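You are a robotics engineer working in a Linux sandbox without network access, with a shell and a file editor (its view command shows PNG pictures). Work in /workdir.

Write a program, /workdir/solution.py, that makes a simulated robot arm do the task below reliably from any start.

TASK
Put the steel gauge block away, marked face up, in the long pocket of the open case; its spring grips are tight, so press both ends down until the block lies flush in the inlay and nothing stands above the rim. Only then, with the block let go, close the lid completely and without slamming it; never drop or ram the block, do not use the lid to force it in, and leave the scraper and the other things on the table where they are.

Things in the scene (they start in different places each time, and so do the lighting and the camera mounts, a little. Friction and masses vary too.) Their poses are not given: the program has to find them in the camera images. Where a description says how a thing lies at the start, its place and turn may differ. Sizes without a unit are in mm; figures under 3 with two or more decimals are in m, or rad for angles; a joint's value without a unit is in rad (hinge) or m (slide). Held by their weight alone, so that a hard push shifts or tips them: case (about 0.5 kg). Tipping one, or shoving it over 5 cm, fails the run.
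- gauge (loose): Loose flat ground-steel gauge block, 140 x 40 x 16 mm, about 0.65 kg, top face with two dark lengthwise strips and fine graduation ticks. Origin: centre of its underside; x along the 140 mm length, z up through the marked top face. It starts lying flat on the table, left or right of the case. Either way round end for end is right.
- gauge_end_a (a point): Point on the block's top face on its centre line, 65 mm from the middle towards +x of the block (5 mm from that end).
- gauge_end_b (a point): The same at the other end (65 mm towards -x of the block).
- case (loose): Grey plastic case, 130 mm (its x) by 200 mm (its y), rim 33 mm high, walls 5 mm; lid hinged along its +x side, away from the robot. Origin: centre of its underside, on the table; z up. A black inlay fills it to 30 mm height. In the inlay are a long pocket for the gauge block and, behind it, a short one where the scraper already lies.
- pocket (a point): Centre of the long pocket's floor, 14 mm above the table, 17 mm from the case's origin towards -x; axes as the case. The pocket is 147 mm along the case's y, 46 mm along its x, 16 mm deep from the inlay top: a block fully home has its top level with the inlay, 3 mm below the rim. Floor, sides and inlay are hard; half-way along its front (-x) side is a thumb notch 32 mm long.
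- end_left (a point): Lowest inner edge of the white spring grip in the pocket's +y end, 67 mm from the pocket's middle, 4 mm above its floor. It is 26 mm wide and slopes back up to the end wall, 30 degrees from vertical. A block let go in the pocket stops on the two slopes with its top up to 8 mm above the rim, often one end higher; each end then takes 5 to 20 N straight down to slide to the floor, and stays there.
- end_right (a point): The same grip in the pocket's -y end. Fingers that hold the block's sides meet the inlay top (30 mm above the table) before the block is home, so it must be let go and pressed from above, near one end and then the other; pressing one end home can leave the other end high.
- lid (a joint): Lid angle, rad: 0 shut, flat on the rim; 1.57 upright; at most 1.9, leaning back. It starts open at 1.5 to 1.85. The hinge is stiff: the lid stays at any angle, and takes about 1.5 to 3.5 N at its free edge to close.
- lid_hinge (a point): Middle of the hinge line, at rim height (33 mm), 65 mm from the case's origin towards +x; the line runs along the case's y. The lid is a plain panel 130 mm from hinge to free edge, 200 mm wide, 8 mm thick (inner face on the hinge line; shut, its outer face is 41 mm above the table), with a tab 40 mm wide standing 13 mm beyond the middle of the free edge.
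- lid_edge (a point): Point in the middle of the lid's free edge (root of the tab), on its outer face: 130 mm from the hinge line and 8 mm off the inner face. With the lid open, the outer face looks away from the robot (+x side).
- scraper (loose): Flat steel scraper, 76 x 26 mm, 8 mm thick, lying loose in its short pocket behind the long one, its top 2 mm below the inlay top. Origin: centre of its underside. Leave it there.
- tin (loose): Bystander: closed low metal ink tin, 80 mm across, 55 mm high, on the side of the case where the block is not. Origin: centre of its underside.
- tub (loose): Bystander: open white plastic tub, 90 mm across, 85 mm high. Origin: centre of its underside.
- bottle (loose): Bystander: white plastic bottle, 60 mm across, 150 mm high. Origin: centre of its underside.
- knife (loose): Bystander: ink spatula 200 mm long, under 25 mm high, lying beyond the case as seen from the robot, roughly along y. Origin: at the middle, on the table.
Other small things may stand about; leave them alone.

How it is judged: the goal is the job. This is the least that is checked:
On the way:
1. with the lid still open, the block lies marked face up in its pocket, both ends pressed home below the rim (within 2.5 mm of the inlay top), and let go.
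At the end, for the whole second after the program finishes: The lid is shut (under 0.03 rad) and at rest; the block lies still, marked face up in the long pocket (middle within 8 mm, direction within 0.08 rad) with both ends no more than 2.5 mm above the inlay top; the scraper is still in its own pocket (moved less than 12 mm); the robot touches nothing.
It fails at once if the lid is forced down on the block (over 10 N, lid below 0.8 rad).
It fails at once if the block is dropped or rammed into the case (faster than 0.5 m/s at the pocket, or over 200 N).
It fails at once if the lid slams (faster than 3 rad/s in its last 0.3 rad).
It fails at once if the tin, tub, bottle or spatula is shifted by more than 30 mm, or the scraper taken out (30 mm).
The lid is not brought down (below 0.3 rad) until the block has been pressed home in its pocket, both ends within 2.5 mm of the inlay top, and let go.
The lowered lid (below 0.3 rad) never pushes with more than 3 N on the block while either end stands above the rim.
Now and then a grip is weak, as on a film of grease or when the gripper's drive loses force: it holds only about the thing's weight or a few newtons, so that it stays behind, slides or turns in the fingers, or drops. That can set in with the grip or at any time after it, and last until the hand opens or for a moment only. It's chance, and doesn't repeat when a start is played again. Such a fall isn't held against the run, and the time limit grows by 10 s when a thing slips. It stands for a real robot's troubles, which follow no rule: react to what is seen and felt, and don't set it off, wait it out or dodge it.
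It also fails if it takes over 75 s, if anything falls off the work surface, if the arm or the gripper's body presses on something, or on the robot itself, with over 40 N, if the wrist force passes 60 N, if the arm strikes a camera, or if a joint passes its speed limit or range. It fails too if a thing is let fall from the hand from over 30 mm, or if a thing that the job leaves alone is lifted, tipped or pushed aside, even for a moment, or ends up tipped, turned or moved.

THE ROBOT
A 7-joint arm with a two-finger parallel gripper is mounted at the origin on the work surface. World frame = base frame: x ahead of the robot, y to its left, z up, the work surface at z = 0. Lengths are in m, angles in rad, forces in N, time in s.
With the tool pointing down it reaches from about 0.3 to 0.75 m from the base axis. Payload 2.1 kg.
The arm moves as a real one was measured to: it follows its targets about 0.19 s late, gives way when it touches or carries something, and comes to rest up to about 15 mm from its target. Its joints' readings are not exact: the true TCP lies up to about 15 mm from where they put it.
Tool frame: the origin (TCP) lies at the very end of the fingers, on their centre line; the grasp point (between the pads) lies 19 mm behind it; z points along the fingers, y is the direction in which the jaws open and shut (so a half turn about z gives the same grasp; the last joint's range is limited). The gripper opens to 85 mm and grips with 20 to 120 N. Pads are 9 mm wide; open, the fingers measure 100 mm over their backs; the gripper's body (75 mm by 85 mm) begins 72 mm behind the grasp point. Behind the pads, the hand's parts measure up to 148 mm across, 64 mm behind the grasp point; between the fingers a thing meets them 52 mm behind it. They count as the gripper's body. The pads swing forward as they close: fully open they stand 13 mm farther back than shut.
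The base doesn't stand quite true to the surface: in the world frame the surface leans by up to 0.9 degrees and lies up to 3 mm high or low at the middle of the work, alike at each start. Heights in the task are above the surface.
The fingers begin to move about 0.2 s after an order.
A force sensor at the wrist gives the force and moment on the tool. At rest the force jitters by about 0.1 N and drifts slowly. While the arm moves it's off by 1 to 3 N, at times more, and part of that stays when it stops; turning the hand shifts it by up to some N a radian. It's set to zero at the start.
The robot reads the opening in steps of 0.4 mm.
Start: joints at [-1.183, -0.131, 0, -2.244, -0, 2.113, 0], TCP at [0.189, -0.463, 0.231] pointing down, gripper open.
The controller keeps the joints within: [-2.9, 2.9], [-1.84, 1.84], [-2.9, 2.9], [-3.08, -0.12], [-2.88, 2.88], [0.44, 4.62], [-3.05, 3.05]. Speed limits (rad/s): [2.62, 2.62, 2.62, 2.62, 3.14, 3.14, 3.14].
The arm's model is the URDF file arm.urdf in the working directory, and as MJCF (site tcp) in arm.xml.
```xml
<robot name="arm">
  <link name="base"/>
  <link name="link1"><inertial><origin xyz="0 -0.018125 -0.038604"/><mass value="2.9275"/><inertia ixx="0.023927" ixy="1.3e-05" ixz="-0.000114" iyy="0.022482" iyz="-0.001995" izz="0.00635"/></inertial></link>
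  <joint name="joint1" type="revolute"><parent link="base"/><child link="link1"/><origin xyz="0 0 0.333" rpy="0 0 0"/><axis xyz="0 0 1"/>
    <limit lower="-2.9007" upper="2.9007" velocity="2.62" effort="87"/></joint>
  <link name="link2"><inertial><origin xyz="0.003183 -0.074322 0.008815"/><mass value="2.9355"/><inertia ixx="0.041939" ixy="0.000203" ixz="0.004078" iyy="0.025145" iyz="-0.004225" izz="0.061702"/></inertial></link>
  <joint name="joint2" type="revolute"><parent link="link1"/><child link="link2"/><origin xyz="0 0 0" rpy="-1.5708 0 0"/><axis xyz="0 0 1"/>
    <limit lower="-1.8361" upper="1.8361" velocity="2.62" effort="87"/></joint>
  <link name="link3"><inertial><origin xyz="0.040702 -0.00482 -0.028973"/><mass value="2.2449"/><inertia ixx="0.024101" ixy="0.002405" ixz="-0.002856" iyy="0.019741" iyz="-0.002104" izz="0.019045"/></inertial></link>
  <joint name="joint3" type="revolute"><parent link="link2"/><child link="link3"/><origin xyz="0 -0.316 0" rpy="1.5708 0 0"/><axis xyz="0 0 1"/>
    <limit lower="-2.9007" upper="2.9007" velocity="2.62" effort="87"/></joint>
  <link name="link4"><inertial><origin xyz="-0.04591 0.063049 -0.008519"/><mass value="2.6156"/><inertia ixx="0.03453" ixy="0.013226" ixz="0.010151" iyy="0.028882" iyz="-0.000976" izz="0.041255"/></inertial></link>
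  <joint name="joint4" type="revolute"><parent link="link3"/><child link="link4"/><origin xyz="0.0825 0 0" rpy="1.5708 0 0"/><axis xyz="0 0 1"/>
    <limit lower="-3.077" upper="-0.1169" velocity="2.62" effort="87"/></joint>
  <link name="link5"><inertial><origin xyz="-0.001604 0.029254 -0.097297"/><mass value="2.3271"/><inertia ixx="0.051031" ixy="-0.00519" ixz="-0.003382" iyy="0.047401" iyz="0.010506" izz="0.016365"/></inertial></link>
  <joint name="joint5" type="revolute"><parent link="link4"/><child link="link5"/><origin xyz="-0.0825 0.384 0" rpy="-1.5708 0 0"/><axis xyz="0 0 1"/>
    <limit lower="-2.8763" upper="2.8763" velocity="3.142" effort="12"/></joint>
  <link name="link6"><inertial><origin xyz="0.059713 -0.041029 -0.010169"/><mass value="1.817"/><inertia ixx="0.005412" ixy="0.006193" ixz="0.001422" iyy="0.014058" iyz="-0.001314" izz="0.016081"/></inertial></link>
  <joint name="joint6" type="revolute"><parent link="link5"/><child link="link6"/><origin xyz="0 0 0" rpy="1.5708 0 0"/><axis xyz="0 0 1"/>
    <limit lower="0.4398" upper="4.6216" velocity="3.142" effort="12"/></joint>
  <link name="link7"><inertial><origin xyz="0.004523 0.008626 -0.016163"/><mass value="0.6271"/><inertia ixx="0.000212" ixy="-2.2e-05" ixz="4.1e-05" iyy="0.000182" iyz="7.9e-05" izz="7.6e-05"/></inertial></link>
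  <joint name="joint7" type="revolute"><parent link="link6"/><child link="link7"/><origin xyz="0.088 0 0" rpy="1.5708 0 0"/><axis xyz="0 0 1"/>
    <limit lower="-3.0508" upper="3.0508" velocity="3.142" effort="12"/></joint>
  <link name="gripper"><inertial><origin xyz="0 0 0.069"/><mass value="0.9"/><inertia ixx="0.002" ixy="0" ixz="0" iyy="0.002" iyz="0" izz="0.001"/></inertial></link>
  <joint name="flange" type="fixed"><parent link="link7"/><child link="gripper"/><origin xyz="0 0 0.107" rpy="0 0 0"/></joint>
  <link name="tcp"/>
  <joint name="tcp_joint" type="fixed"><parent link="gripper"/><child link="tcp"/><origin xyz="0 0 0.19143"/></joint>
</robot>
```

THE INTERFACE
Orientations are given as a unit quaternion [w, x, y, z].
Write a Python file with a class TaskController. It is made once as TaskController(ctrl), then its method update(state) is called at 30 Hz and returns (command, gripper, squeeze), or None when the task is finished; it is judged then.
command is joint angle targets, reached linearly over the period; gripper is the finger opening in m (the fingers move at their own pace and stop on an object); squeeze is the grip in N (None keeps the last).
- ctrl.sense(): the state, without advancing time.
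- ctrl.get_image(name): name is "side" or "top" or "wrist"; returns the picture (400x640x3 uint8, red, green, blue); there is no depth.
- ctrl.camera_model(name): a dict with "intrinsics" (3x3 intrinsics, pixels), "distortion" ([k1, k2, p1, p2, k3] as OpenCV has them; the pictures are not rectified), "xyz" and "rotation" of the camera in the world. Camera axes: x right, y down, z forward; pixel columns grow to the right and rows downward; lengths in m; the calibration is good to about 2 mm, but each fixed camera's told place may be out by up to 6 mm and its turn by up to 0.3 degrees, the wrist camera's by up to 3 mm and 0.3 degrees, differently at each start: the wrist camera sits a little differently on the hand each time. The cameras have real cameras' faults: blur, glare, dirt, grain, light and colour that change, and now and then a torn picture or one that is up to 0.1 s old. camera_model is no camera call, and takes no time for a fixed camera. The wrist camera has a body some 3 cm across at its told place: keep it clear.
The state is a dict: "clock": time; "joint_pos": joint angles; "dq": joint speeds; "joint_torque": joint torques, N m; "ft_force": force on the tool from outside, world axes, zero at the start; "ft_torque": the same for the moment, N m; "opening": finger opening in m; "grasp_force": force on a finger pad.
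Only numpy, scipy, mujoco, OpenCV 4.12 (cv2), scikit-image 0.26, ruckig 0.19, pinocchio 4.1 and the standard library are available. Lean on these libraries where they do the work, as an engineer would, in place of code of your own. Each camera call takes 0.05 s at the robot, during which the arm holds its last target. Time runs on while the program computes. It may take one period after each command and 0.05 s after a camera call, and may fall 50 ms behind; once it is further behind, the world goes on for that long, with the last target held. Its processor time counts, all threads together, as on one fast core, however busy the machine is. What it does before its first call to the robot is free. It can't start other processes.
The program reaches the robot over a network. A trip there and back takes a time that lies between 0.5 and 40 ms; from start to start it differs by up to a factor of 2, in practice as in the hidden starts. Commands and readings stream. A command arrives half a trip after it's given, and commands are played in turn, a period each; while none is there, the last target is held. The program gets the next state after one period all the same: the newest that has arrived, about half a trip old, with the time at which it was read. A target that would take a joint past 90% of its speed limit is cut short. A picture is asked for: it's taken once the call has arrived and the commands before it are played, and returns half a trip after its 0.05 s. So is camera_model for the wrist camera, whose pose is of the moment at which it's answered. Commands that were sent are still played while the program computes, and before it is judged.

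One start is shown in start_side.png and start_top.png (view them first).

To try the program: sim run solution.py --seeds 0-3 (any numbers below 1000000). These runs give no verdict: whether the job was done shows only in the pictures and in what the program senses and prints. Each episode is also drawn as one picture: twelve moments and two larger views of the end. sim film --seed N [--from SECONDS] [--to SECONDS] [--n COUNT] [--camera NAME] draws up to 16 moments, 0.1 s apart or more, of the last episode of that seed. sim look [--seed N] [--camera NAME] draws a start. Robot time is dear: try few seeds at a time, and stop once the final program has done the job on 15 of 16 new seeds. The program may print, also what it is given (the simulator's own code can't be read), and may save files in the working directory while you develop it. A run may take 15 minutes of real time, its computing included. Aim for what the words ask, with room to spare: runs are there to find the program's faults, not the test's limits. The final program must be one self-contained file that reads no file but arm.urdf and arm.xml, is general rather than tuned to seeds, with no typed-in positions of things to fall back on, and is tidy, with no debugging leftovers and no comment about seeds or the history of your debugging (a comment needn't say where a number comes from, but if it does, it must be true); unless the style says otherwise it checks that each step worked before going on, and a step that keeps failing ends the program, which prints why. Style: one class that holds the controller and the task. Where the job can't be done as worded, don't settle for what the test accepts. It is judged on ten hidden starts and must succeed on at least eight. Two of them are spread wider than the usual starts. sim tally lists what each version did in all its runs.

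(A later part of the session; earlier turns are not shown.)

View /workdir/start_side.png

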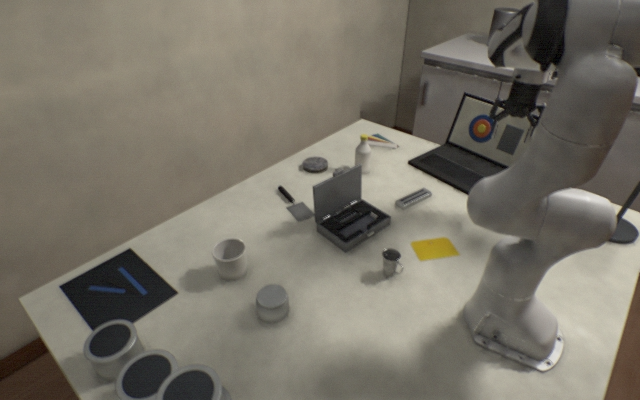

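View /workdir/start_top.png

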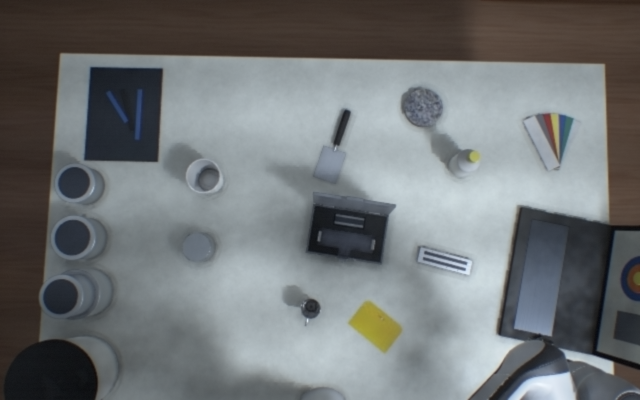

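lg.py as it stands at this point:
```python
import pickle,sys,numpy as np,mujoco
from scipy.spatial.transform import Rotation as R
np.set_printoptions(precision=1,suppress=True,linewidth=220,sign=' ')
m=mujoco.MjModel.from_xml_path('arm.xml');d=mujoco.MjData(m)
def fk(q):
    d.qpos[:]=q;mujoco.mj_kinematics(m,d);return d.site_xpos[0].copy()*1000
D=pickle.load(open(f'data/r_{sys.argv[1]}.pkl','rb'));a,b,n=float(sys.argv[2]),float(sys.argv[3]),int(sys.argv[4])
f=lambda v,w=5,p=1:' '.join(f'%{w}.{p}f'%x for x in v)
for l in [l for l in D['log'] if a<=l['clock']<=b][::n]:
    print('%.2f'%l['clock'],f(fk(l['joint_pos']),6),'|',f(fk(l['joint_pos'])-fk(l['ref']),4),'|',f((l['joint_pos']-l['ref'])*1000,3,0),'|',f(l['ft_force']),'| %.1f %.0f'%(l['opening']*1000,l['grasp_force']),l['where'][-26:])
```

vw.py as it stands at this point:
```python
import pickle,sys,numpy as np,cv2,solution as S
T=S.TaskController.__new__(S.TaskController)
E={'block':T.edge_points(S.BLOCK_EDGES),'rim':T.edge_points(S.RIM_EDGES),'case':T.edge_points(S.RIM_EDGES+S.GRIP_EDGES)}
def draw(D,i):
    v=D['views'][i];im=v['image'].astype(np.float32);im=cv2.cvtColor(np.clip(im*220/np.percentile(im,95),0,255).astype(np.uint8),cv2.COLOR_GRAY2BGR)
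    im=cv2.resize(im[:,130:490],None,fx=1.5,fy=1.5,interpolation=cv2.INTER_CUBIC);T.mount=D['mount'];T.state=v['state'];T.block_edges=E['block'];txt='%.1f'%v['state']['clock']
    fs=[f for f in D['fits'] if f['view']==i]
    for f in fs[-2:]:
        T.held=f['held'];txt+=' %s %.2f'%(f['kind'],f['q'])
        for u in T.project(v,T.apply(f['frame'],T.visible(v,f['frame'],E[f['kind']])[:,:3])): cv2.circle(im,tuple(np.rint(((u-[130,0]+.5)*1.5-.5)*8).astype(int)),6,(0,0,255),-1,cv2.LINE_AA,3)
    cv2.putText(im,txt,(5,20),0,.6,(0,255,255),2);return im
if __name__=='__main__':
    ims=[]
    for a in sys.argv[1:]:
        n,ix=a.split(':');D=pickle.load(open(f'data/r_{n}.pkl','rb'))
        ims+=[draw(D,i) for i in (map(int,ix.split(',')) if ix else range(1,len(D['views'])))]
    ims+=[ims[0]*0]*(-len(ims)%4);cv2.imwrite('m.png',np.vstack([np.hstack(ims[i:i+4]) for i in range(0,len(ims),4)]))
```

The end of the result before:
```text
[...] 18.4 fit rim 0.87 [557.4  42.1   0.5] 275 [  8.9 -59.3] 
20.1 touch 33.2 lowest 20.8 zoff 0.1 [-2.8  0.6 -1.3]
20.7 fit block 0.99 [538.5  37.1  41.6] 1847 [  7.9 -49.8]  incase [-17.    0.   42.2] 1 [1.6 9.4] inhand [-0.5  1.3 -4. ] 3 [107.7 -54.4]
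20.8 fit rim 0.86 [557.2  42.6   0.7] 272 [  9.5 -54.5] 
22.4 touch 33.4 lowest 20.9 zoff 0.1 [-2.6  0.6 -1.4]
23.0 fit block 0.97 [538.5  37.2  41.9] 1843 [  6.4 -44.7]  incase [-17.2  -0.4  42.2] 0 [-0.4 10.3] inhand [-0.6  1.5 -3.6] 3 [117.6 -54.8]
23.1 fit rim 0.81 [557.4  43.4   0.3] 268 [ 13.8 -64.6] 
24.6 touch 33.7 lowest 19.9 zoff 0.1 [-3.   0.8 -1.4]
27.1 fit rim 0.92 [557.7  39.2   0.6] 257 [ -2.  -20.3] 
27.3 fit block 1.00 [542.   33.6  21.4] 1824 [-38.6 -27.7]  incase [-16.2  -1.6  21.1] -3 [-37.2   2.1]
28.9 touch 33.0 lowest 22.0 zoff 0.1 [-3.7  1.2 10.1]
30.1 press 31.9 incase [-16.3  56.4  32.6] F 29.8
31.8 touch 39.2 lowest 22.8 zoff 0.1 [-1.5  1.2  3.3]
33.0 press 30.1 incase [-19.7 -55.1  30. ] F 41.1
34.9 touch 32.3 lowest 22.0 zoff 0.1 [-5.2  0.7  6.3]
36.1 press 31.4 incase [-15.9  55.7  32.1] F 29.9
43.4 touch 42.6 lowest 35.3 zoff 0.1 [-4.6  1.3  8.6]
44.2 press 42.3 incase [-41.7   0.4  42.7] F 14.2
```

```bash
cd /workdir; python lg.py 4178_19 10.3 25.5 4;python vw.py 4178_19:4,5,6,8,12,14,18,19; sim film --seed 1 --from 36 --to 45 --n 12
```

View /workdir/m.png

View /workdir/pics/film_7_1.png

```text
10.32  498.5  369.7    1.0 | -0.2 -0.2  0.0 |  -0  -1  -0  -1   1   0  -1 |  -2.1  -0.2  11.0 | 59.9 7 ing_block/pick/move/follow
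10.45  499.3  370.4    1.4 |  0.6  0.4  0.3 |  -0   0   0   0   0   2  -1 |   0.3   1.3  -0.2 | 59.9 0 ing_block/pick/move/follow
10.58  499.2  370.2    6.9 |  0.5 -0.0 -1.0 |  -1   3   0   1  -0   2  -1 |   0.4   1.5  -0.2 | 59.9 0 ing_block/pick/move/follow
10.72  499.2  370.2   12.0 |  0.5 -0.2 -0.6 |  -1   2   0   2  -0  -0  -1 |   0.1   1.1   0.3 | 59.9 0 bring_block/pick/settle
10.85  499.1  370.3   12.4 |  0.4 -0.1 -0.2 |  -1   1   0   1  -0  -0  -1 |   0.2   1.3   0.0 | 59.9 0 bring_block/pick/wait
10.98  499.0  370.4   12.4 |  0.3 -0.0 -0.2 |  -0   1   0   1  -0  -0  -1 |   0.3   1.2  -0.1 | 59.9 0 bring_block/pick/wait
11.12  499.0  370.4   12.4 |  0.3  0.0 -0.1 |  -0   1   0   1  -0  -0  -0 |   0.4   1.1  -0.2 | 42.7 0 bring_block/pick/wait
11.25  499.0  370.7   13.2 |  0.2  0.3  0.7 |  -0  -1   0   0  -1  -0  -0 |  -0.4   1.0   1.9 | 36.1 64 bring_block/pick/wait
11.38  498.9  370.7   13.2 |  0.2  0.3  0.7 |  -0  -1   0   0  -1  -0  -0 |  -0.1   1.0   1.1 | 36.1 64 bring_block/pick/wait
11.52  499.0  370.7   13.2 |  0.2  0.3  0.7 |  -0  -1   0   0  -1  -0  -0 |  -0.2   0.9   1.1 | 36.1 64 ing_block/pick/move/follow
11.65  499.0  370.7   13.3 |  0.3  0.3  0.7 |  -0  -1   0   0  -1  -0  -0 |   0.1   1.1   0.1 | 36.1 64 ing_block/pick/move/follow
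11.78  498.1  370.0   14.8 | -0.7 -0.4 -3.0 |  -0   5   0   0  -1   2  -0 |   0.4   1.3  -8.2 | 36.1 63 ing_block/pick/move/follow
11.92  497.8  369.6   26.9 | -0.9 -0.8 -6.6 |  -0  12   0   1  -2   7   1 |   0.2   1.5  -7.6 | 36.1 63 ing_block/pick/move/follow
12.05  498.8  370.0   49.1 |  0.1 -0.4 -3.8 |  -0   7   0  -0  -3   6   2 |   0.9   1.2  -6.1 | 36.1 63 ing_block/pick/move/follow
12.18  499.5  370.3   67.2 |  0.7 -0.1  1.8 |  -0  -3   0   0  -3  -2   2 |   0.1   1.5  -4.4 | 36.1 64 ing_block/pick/move/follow
12.32  499.8  370.6   72.3 |  1.1  0.2  4.5 |  -0  -8   0   0  -3  -4   2 |   0.7   1.6  -5.9 | 36.1 64 k/pick/measure_held/settle
12.45  499.3  370.0   70.0 |  0.5 -0.4  2.1 |  -1  -4   0   0  -3  -3   2 |   0.2   1.2  -6.1 | 36.1 63 k/pick/measure_held/settle
12.58  498.9  369.8   67.5 |  0.2 -0.6 -0.3 |  -0   1   0   0  -3  -1   2 |   0.3   1.5  -6.5 | 36.1 63 k/pick/measure_held/settle
12.72  498.8  369.8   67.1 |  0.1 -0.6 -0.8 |  -0   1   0   0  -3  -0   2 |  -0.0   1.3  -6.0 | 36.1 63 locate_block/locate/settle
12.92  499.0  369.9   67.7 |  0.3 -0.5 -0.2 |  -0   0   0   0  -3  -0   2 |   0.2   1.4  -6.1 | 36.1 63 bring_block/carry/follow
13.05  499.0  370.0   67.8 |  0.3 -0.1 -0.1 |  -0   1   0   1  -3  -1   3 |   0.3   1.6  -6.2 | 36.1 63 bring_block/carry/follow
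13.18  498.3  367.6   67.9 | -0.1  1.2  0.1 |   2   1   0   3  -3  -1   4 |   0.2   2.5  -6.2 | 36.1 63 bring_block/carry/follow
13.32  497.8  358.3   68.1 | -0.1  2.1  0.3 |   3   2   0   4  -2  -1   5 |   0.7   3.1  -6.5 | 36.1 63 bring_block/carry/follow
13.45  497.3  339.9   68.2 |  0.4  2.0  0.3 |   2   2   0   5  -1  -1   4 |  -0.2   1.6  -6.1 | 36.1 63 bring_block/carry/follow
13.58  496.7  312.8   68.1 |  1.0  1.6  0.2 |   1   3   0   6  -0  -2   3 |  -0.8   2.0  -6.5 | 36.1 63 bring_block/carry/follow
13.72  495.9  278.8   68.0 |  1.3  1.3  0.2 |   0   4   0   6   0  -2   3 |  -0.2   1.6  -6.9 | 36.1 63 bring_block/carry/follow
13.85  495.2  240.3   67.8 |  1.2  1.0  0.0 |   0   3   0   5   1  -1   3 |   0.8   1.9  -7.8 | 36.1 63 bring_block/carry/follow
13.98  495.1  200.0   67.7 |  0.8  0.7 -0.1 |   0   3   0   4  -1  -1   4 |  -0.2   1.7  -5.8 | 36.1 63 bring_block/carry/follow
14.12  496.2  160.9   67.6 |  0.2  0.5 -0.2 |   1   2   0   2  -2  -1   6 |   0.4   0.8  -6.6 | 36.1 63 bring_block/carry/follow
14.25  498.5  126.0   67.5 | -0.4  0.5 -0.3 |   1   0   0  -0  -1  -0   5 |  -0.3  -0.0  -4.7 | 36.1 63 bring_block/carry/follow
14.38  502.5   96.7   67.5 | -1.0  0.6 -0.3 |   1  -1   0  -2  -0   0   5 |  -0.5   0.6  -5.4 | 36.1 63 bring_block/carry/follow
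14.52  508.0   73.9   67.5 | -1.1  0.7 -0.2 |   1  -2   0  -3   0   1   4 |  -1.0   1.6  -6.5 | 36.1 63 bring_block/carry/follow
14.65  514.1   57.5   67.5 | -1.5  0.6 -0.2 |   1  -2   0  -3   1  -0   2 |  -0.4   0.5  -6.3 | 36.1 63 bring_block/carry/follow
14.78  520.8   46.7   67.5 | -1.4  0.4 -0.2 |   1  -2   0  -3   0   0   1 |  -0.0   0.6  -6.6 | 36.1 63 bring_block/carry/follow
14.92  527.3   40.4   67.6 | -0.9  0.2 -0.1 |   0  -2   0  -3  -1   2   0 |  -0.6   1.4  -6.3 | 36.1 63 bring_block/carry/follow
15.05  532.5   37.4   67.5 | -0.7  0.3 -0.2 |   0  -1   0  -3   1   2  -2 |  -0.7   1.5  -6.3 | 36.1 63 bring_block/carry/follow
15.18  536.1   36.2   67.4 | -0.7  0.4 -0.3 |   0  -1   0  -2   1   1  -3 |  -0.8   1.3  -6.9 | 36.1 63 bring_block/carry/follow
15.32  538.5   35.9   67.5 | -0.4  0.5 -0.2 |   1  -0   0  -1   0   1  -3 |  -0.7   1.7  -6.9 | 36.1 63 bring_block/carry/follow
15.45  539.5   35.9   67.6 | -0.3  0.7 -0.1 |   1  -0   0  -1   0   1  -3 |  -0.8   1.4  -6.4 | 36.1 63 bring_block/carry/follow
15.58  539.6   35.9   67.6 | -0.3  0.8 -0.1 |   1  -1   0  -1   0   1  -1 |  -1.0   1.2  -6.4 | 36.1 63 locate_block/locate/settle
15.83  539.6   35.7   67.6 | -0.3  0.5 -0.1 |   1  -1   0  -1   0   1  -1 |  -0.9   1.4  -6.4 | 36.1 63 g_block/insert/move/follow
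15.97  539.3   35.7   66.8 | -0.4  0.5  0.1 |   1  -1   0  -0  -1  -2   0 |  -0.6   1.5  -4.4 | 36.1 64 g_block/insert/move/follow
16.10  539.2   36.4   57.2 |  0.4  0.2  1.6 |   0  -2   0   4  -5  -8   4 |  -1.5   0.8  -7.1 | 36.1 63 g_block/insert/move/follow
16.23  538.4   36.8   49.8 | -0.0  0.2 -0.2 |   0   1   0   1   0  -1  -2 |  -1.2   1.7  -7.1 | 36.1 63 insert/measure_held/settle
16.37  537.6   36.9   48.9 | -0.8  0.2 -1.1 |   0   1   0  -1   2   1  -3 |  -1.3   1.3  -6.6 | 36.1 63 insert/measure_held/settle
16.50  537.8   36.9   49.3 | -0.6  0.3 -0.7 |   0   1   0  -1   2   1  -2 |  -0.9   1.4  -6.4 | 36.1 63 locate_block/locate/settle
16.70  537.9   36.9   49.6 | -0.4  0.3 -0.4 |   0   0   0  -1   2   1  -2 |  -1.1   1.5  -6.3 | 36.1 63 g_block/insert/move/follow
16.89  537.9   36.9   49.5 | -0.5  0.3 -0.4 |   0   0   0  -0   3  -0  -2 |  -0.4   1.3  -6.1 | 36.1 63 g_block/insert/move/follow
17.02  538.3   37.0   48.3 |  0.1  0.3  0.3 |  -1   1   0   4  15  -7 -12 |  -1.0   1.4  -6.1 | 36.1 63 g_block/insert/move/follow
17.16  538.9   37.1   47.0 |  0.7  0.3  0.3 |  -0   0   0   1   9   1  -3 |  -1.0   2.0  -6.4 | 36.1 63 insert/measure_held/settle
17.29  538.3   36.9   46.6 |  0.1  0.1 -0.2 |  -0   0   0  -0   1   2   2 |  -1.1   1.4  -6.6 | 36.1 63 insert/measure_held/settle
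17.43  538.3   36.9   46.6 |  0.1  0.1 -0.2 |  -0   0   0  -0   0   2   2 |  -0.9   1.6  -6.5 | 36.1 63 block/insert/locate/settle
17.68  538.3   36.9   46.6 |  0.1  0.1 -0.2 |  -0   0   0  -0   0   2   1 |  -1.0   1.6  -6.4 | 36.1 63 g_block/insert/move/follow
17.82  538.3   36.8   46.4 | -0.0 -0.1 -0.2 |  -1   1   0   1   3  -2  -2 |  -0.6   1.4  -6.4 | 36.1 63 g_block/insert/move/follow
17.95  538.6   37.2   46.0 |  0.1 -0.4  0.0 |  -1   0   0   1   5  -3  -4 |  -1.2   1.7  -6.6 | 36.1 63 insert/measure_held/settle
18.08  538.6   37.4   45.8 |  0.1 -0.2 -0.1 |  -1   0   0   0   1   0  -0 |  -1.0   1.5  -6.5 | 36.1 63 insert/measure_held/settle
18.22  538.6   37.5   45.8 |  0.1 -0.1 -0.1 |  -1   0   0   0  -0   0   0 |  -0.9   1.5  -6.3 | 36.1 63 locate_block/locate/settle
18.47  538.6   37.5   45.8 |  0.1 -0.1 -0.1 |  -1   0   0   0  -0   0   0 |  -1.0   1.3  -6.2 | 36.1 63 g_block/insert/move/follow
18.60  538.6   37.5   45.8 |  0.1 -0.2 -0.1 |  -1   0   0   0   1  -0  -1 |  -1.1   1.3  -6.4 | 36.1 63 g_block/insert/move/follow
18.73  538.8   37.8   45.7 |  0.1 -0.2 -0.1 |  -1   1   0   1   3  -1  -3 |  -0.9   1.2  -6.3 | 36.1 63 bring_block/insert/settle
18.87  538.9   38.0   45.6 |  0.1 -0.0 -0.2 |  -0   1   0   1   0  -0   0 |  -0.8   1.3  -6.3 | 36.1 63 bring_block/insert/settle
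19.00  538.9   38.0   45.6 |  0.1 -0.0 -0.2 |  -0   1   0   1  -1  -0   1 |  -0.8   1.4  -6.4 | 36.1 63 ck/insert/touch/touch/wait
19.13  538.9   38.0   45.6 |  0.1 -0.0 -0.2 |  -0   1   0   1  -1  -0   1 |  -0.8   1.2  -6.4 | 36.1 63 g_block/insert/touch/touch
19.27  538.8   38.0   45.4 |  0.0 -0.0  0.3 |  -0  -0   0   1  -0  -1   0 |  -0.9   1.2  -6.0 | 36.1 63 g_block/insert/touch/touch
19.40  539.0   38.2   43.4 |  0.3  0.2  0.9 |   0  -2   0   0   1  -2  -1 |  -0.6   1.1  -6.5 | 36.1 63 g_block/insert/touch/touch
19.53  538.9   38.4   40.4 |  0.1  0.4  0.7 |   0  -1   0  -0   1  -1  -1 |  -0.8   1.1  -6.5 | 36.1 63 g_block/insert/touch/touch
19.67  538.7   38.5   37.3 | -0.1  0.5  0.1 |   1  -1   0  -0   0  -0   0 |  -1.4   1.4  -6.3 | 36.1 63 g_block/insert/touch/touch
19.80  538.8   38.4   34.7 |  0.0  0.3  0.2 |   0  -1   0  -1   1   1  -1 |  -0.5   0.3  -5.8 | 36.1 64 g_block/insert/touch/touch
19.93  539.1   38.0   33.4 |  0.4 -0.1  1.6 |  -0  -4   0  -1   1  -0  -1 |  -2.2   0.7  -2.5 | 36.1 64 g_block/insert/touch/touch
20.07  539.1   37.9   33.3 |  0.4 -0.1  4.2 |  -0 -11   0  -2  -0  -6   0 |  -2.6   0.7  -1.8 | 36.1 64 g_block/insert/touch/touch
20.20  539.4   37.9   33.0 |  0.6 -0.1 -0.2 |  -1   1   0  -1  -4   5   4 |  -2.7   0.9  -0.6 | 36.1 64 g_block/insert/move/follow
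20.33  538.9   37.7   37.7 |  0.2 -0.3 -0.5 |  -1   1   0  -0  -5   2   3 |  -1.0   1.2  -7.4 | 36.1 63 g_block/insert/move/follow
20.47  538.7   38.0   45.1 | -0.1 -0.1 -0.5 |  -0   1   0   1  -5  -0   3 |  -0.7   1.4  -5.5 | 36.1 64 insert/measure_held/settle
20.60  539.0   38.0   45.8 |  0.2 -0.0  0.0 |   0   0   0   1  -3  -0   2 |  -1.1   1.4  -6.6 | 36.1 63 locate_block/locate/settle
20.86  538.9   38.0   45.8 |  0.2 -0.0  0.0 |   0   0   0   1  -2  -1   2 |  -0.9   1.1  -6.6 | 36.1 63 g_block/insert/move/follow
20.99  538.9   38.0   45.7 |  0.0 -0.1 -0.1 |  -0   0   0   1  -2  -1   1 |  -0.7   1.3  -6.5 | 36.1 63 g_block/insert/move/follow
21.12  538.6   38.1   45.2 | -0.4 -0.3 -0.6 |  -1   1   0   0  -1  -1  -1 |  -0.9   1.3  -6.4 | 36.1 63 bring_block/insert/settle
21.26  538.4   38.2   45.1 | -0.6 -0.4 -0.8 |  -1   1   0  -0  -0   0  -1 |  -0.6   1.3  -6.5 | 36.1 63 bring_block/insert/settle
21.39  538.5   38.2   45.1 | -0.5 -0.4 -0.7 |  -1   1   0  -0  -0   0  -1 |  -0.9   1.3  -6.6 | 36.1 63 ck/insert/touch/touch/wait
21.52  538.5   38.2   45.2 | -0.5 -0.4 -0.7 |  -1   1   0  -0  -0  -0  -1 |  -0.7   1.3  -6.5 | 36.1 63 g_block/insert/touch/touch
21.66  538.8   38.3   44.3 | -0.2 -0.3  0.4 |  -0  -1   0  -1   1  -1  -1 |  -0.9   1.5  -6.2 | 36.1 63 g_block/insert/touch/touch
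21.79  539.0   38.5   41.8 | -0.1 -0.1  0.6 |  -0  -2   0  -1   3  -0  -2 |  -0.7   1.6  -6.3 | 36.1 63 g_block/insert/touch/touch
21.93  538.7   38.7   38.7 | -0.3  0.1  0.1 |   0  -1   0  -1   3   0  -1 |  -1.1   1.2  -6.6 | 36.1 63 g_block/insert/touch/touch
22.06  538.5   38.9   35.6 | -0.5  0.3 -0.2 |   0  -0   0  -2   2   1  -1 |  -0.6   0.4  -6.1 | 36.1 64 g_block/insert/touch/touch
22.19  539.2   38.8   33.8 |  0.1  0.3  0.5 |   0  -1  -0  -1   2   0  -1 |  -1.6   0.8  -3.8 | 36.1 64 g_block/insert/touch/touch
22.32  539.3   38.8   33.5 |  0.3  0.2  2.9 |   1  -7  -0  -1   2  -5  -0 |  -2.4   1.0  -2.6 | 36.1 64 g_block/insert/touch/touch
22.46  539.5   38.7   33.2 |  0.5  0.1 -0.2 |   0   1  -0  -0  -2   3   3 |  -3.2   0.7   0.1 | 36.1 64 g_block/insert/move/follow
22.59  539.6   38.6   35.9 |  0.6 -0.0 -0.1 |  -0   1  -0   0  -4   2   3 |  -0.5   1.9  -7.3 | 36.1 63 g_block/insert/move/follow
22.73  539.2   38.3   44.1 |  0.2 -0.3 -0.8 |  -1   2  -0   1  -4   1   2 |  -0.6   1.0  -5.0 | 36.1 64 insert/measure_held/settle
22.86  539.4   38.3   45.9 |  0.4 -0.3 -0.0 |  -1   1  -0   1  -2  -0   1 |  -0.7   1.6  -6.3 | 36.1 63 locate_block/locate/settle
23.05  539.0   38.3   45.6 |  0.0 -0.3 -0.3 |  -1   1  -0   0  -2  -0   1 |  -0.9   1.6  -6.6 | 36.1 63 g_block/insert/move/follow
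23.25  539.0   38.2   45.5 | -0.1 -0.4 -0.3 |  -1   1  -0   0  -2  -0   1 |  -0.6   1.5  -6.1 | 36.1 63 g_block/insert/move/follow
23.38  538.8   38.8   44.9 | -0.2 -0.2 -0.4 |  -0   1  -0   1  -2  -3   1 |  -1.0   1.5  -6.3 | 36.1 63 g_block/insert/move/follow
23.52  538.7   39.3   44.2 | -0.3 -0.1 -0.6 |  -0   1  -0  -1  -1   1   0 |  -0.9   1.5  -6.7 | 36.1 63 bring_block/insert/settle
23.65  538.6   39.3   44.2 | -0.3 -0.1 -0.6 |  -0   1  -0  -1  -1   1   0 |  -1.0   1.5  -6.5 | 36.1 63 ck/insert/touch/touch/wait
23.78  538.7   39.3   44.2 | -0.3 -0.1 -0.6 |  -0   1  -0  -1  -1   1   0 |  -0.8   1.6  -6.4 | 36.1 63 g_block/insert/touch/touch
23.92  538.6   39.3   44.0 | -0.4 -0.1 -0.1 |  -0  -0  -0  -1  -1  -0   0 |  -0.9   1.4  -5.9 | 36.1 63 g_block/insert/touch/touch
24.05  538.6   39.4   42.1 | -0.3  0.1  0.6 |   0  -2  -0  -1   1  -1  -1 |  -1.0   1.6  -6.3 | 36.1 63 g_block/insert/touch/touch
24.18  538.6   39.6   39.2 | -0.4  0.3  0.4 |   1  -2  -0  -1   3  -0  -2 |  -1.1   1.5  -6.0 | 36.1 63 g_block/insert/touch/touch
24.32  538.5   39.8   36.1 | -0.4  0.4 -0.0 |   1  -1  -0  -1   4   0  -2 |  -0.7   0.3  -6.0 | 36.1 64 g_block/insert/touch/touch
24.45  539.2   39.3   34.1 |  0.3  0.0  0.6 |   0  -1  -0  -0   4  -0  -2 |  -1.9   1.0  -3.2 | 36.1 64 g_block/insert/touch/touch
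24.58  539.4   39.3   33.8 |  0.4 -0.0  3.0 |   0  -7  -0  -0   3  -6  -1 |  -2.5   0.9  -2.4 | 36.1 64 g_block/insert/touch/touch
24.72  539.6   39.4   33.6 |  0.6  0.0 -0.1 |  -0   1  -0   0  -2   3   3 |  -3.5   0.7   0.2 | 36.1 64 insert/release/move/follow
24.85  539.6   39.3   33.9 |  0.6 -0.0  0.2 |  -0   0  -0   0  -2   2   2 |  -0.2   0.4  -3.8 | 36.1 64 insert/release/move/follow
24.98  539.2   39.3   33.8 |  0.3 -0.1  0.1 |  -0   0  -0   0  -2   1   1 |   0.1   0.6  -2.8 | 36.1 64 _block/insert/release/wait
25.12  538.9   39.2   33.6 | -0.1 -0.2 -0.1 |  -0   0  -0   0  -2  -1   1 |   0.0   0.4  -2.1 | 36.1 64 _block/insert/release/wait
25.25  538.4   39.2   33.1 | -0.6 -0.2 -0.6 |  -0   1  -0  -0  -2  -1   1 |  -0.7   1.5   0.2 | 48.2 0 _block/insert/release/wait
25.38  538.4   39.2   33.1 | -0.6 -0.2 -0.6 |  -0   1  -0  -0  -2  -0   1 |  -0.9   1.6   0.0 | 54.0 0 _block/insert/release/wait
picture: /workdir/pics/part_0_1.png
Traceback (most recent call last):
  File "/workdir/vw.py", line 16, in <module>
    ims+=[draw(D,i) for i in (map(int,ix.split(',')) if ix else range(1,len(D['views'])))]
          ~~~~^^^^^
  File "/workdir/vw.py", line 5, in draw
    v=D['views'][i];im=v['image'].astype(np.float32);im=cv2.cvtColor(np.clip(im*220/np.percentile(im,95),0,255).astype(np.uint8),cv2.COLOR_GRAY2BGR)
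      ~~~~~~~~~~^^^
IndexError: list index out of range
```

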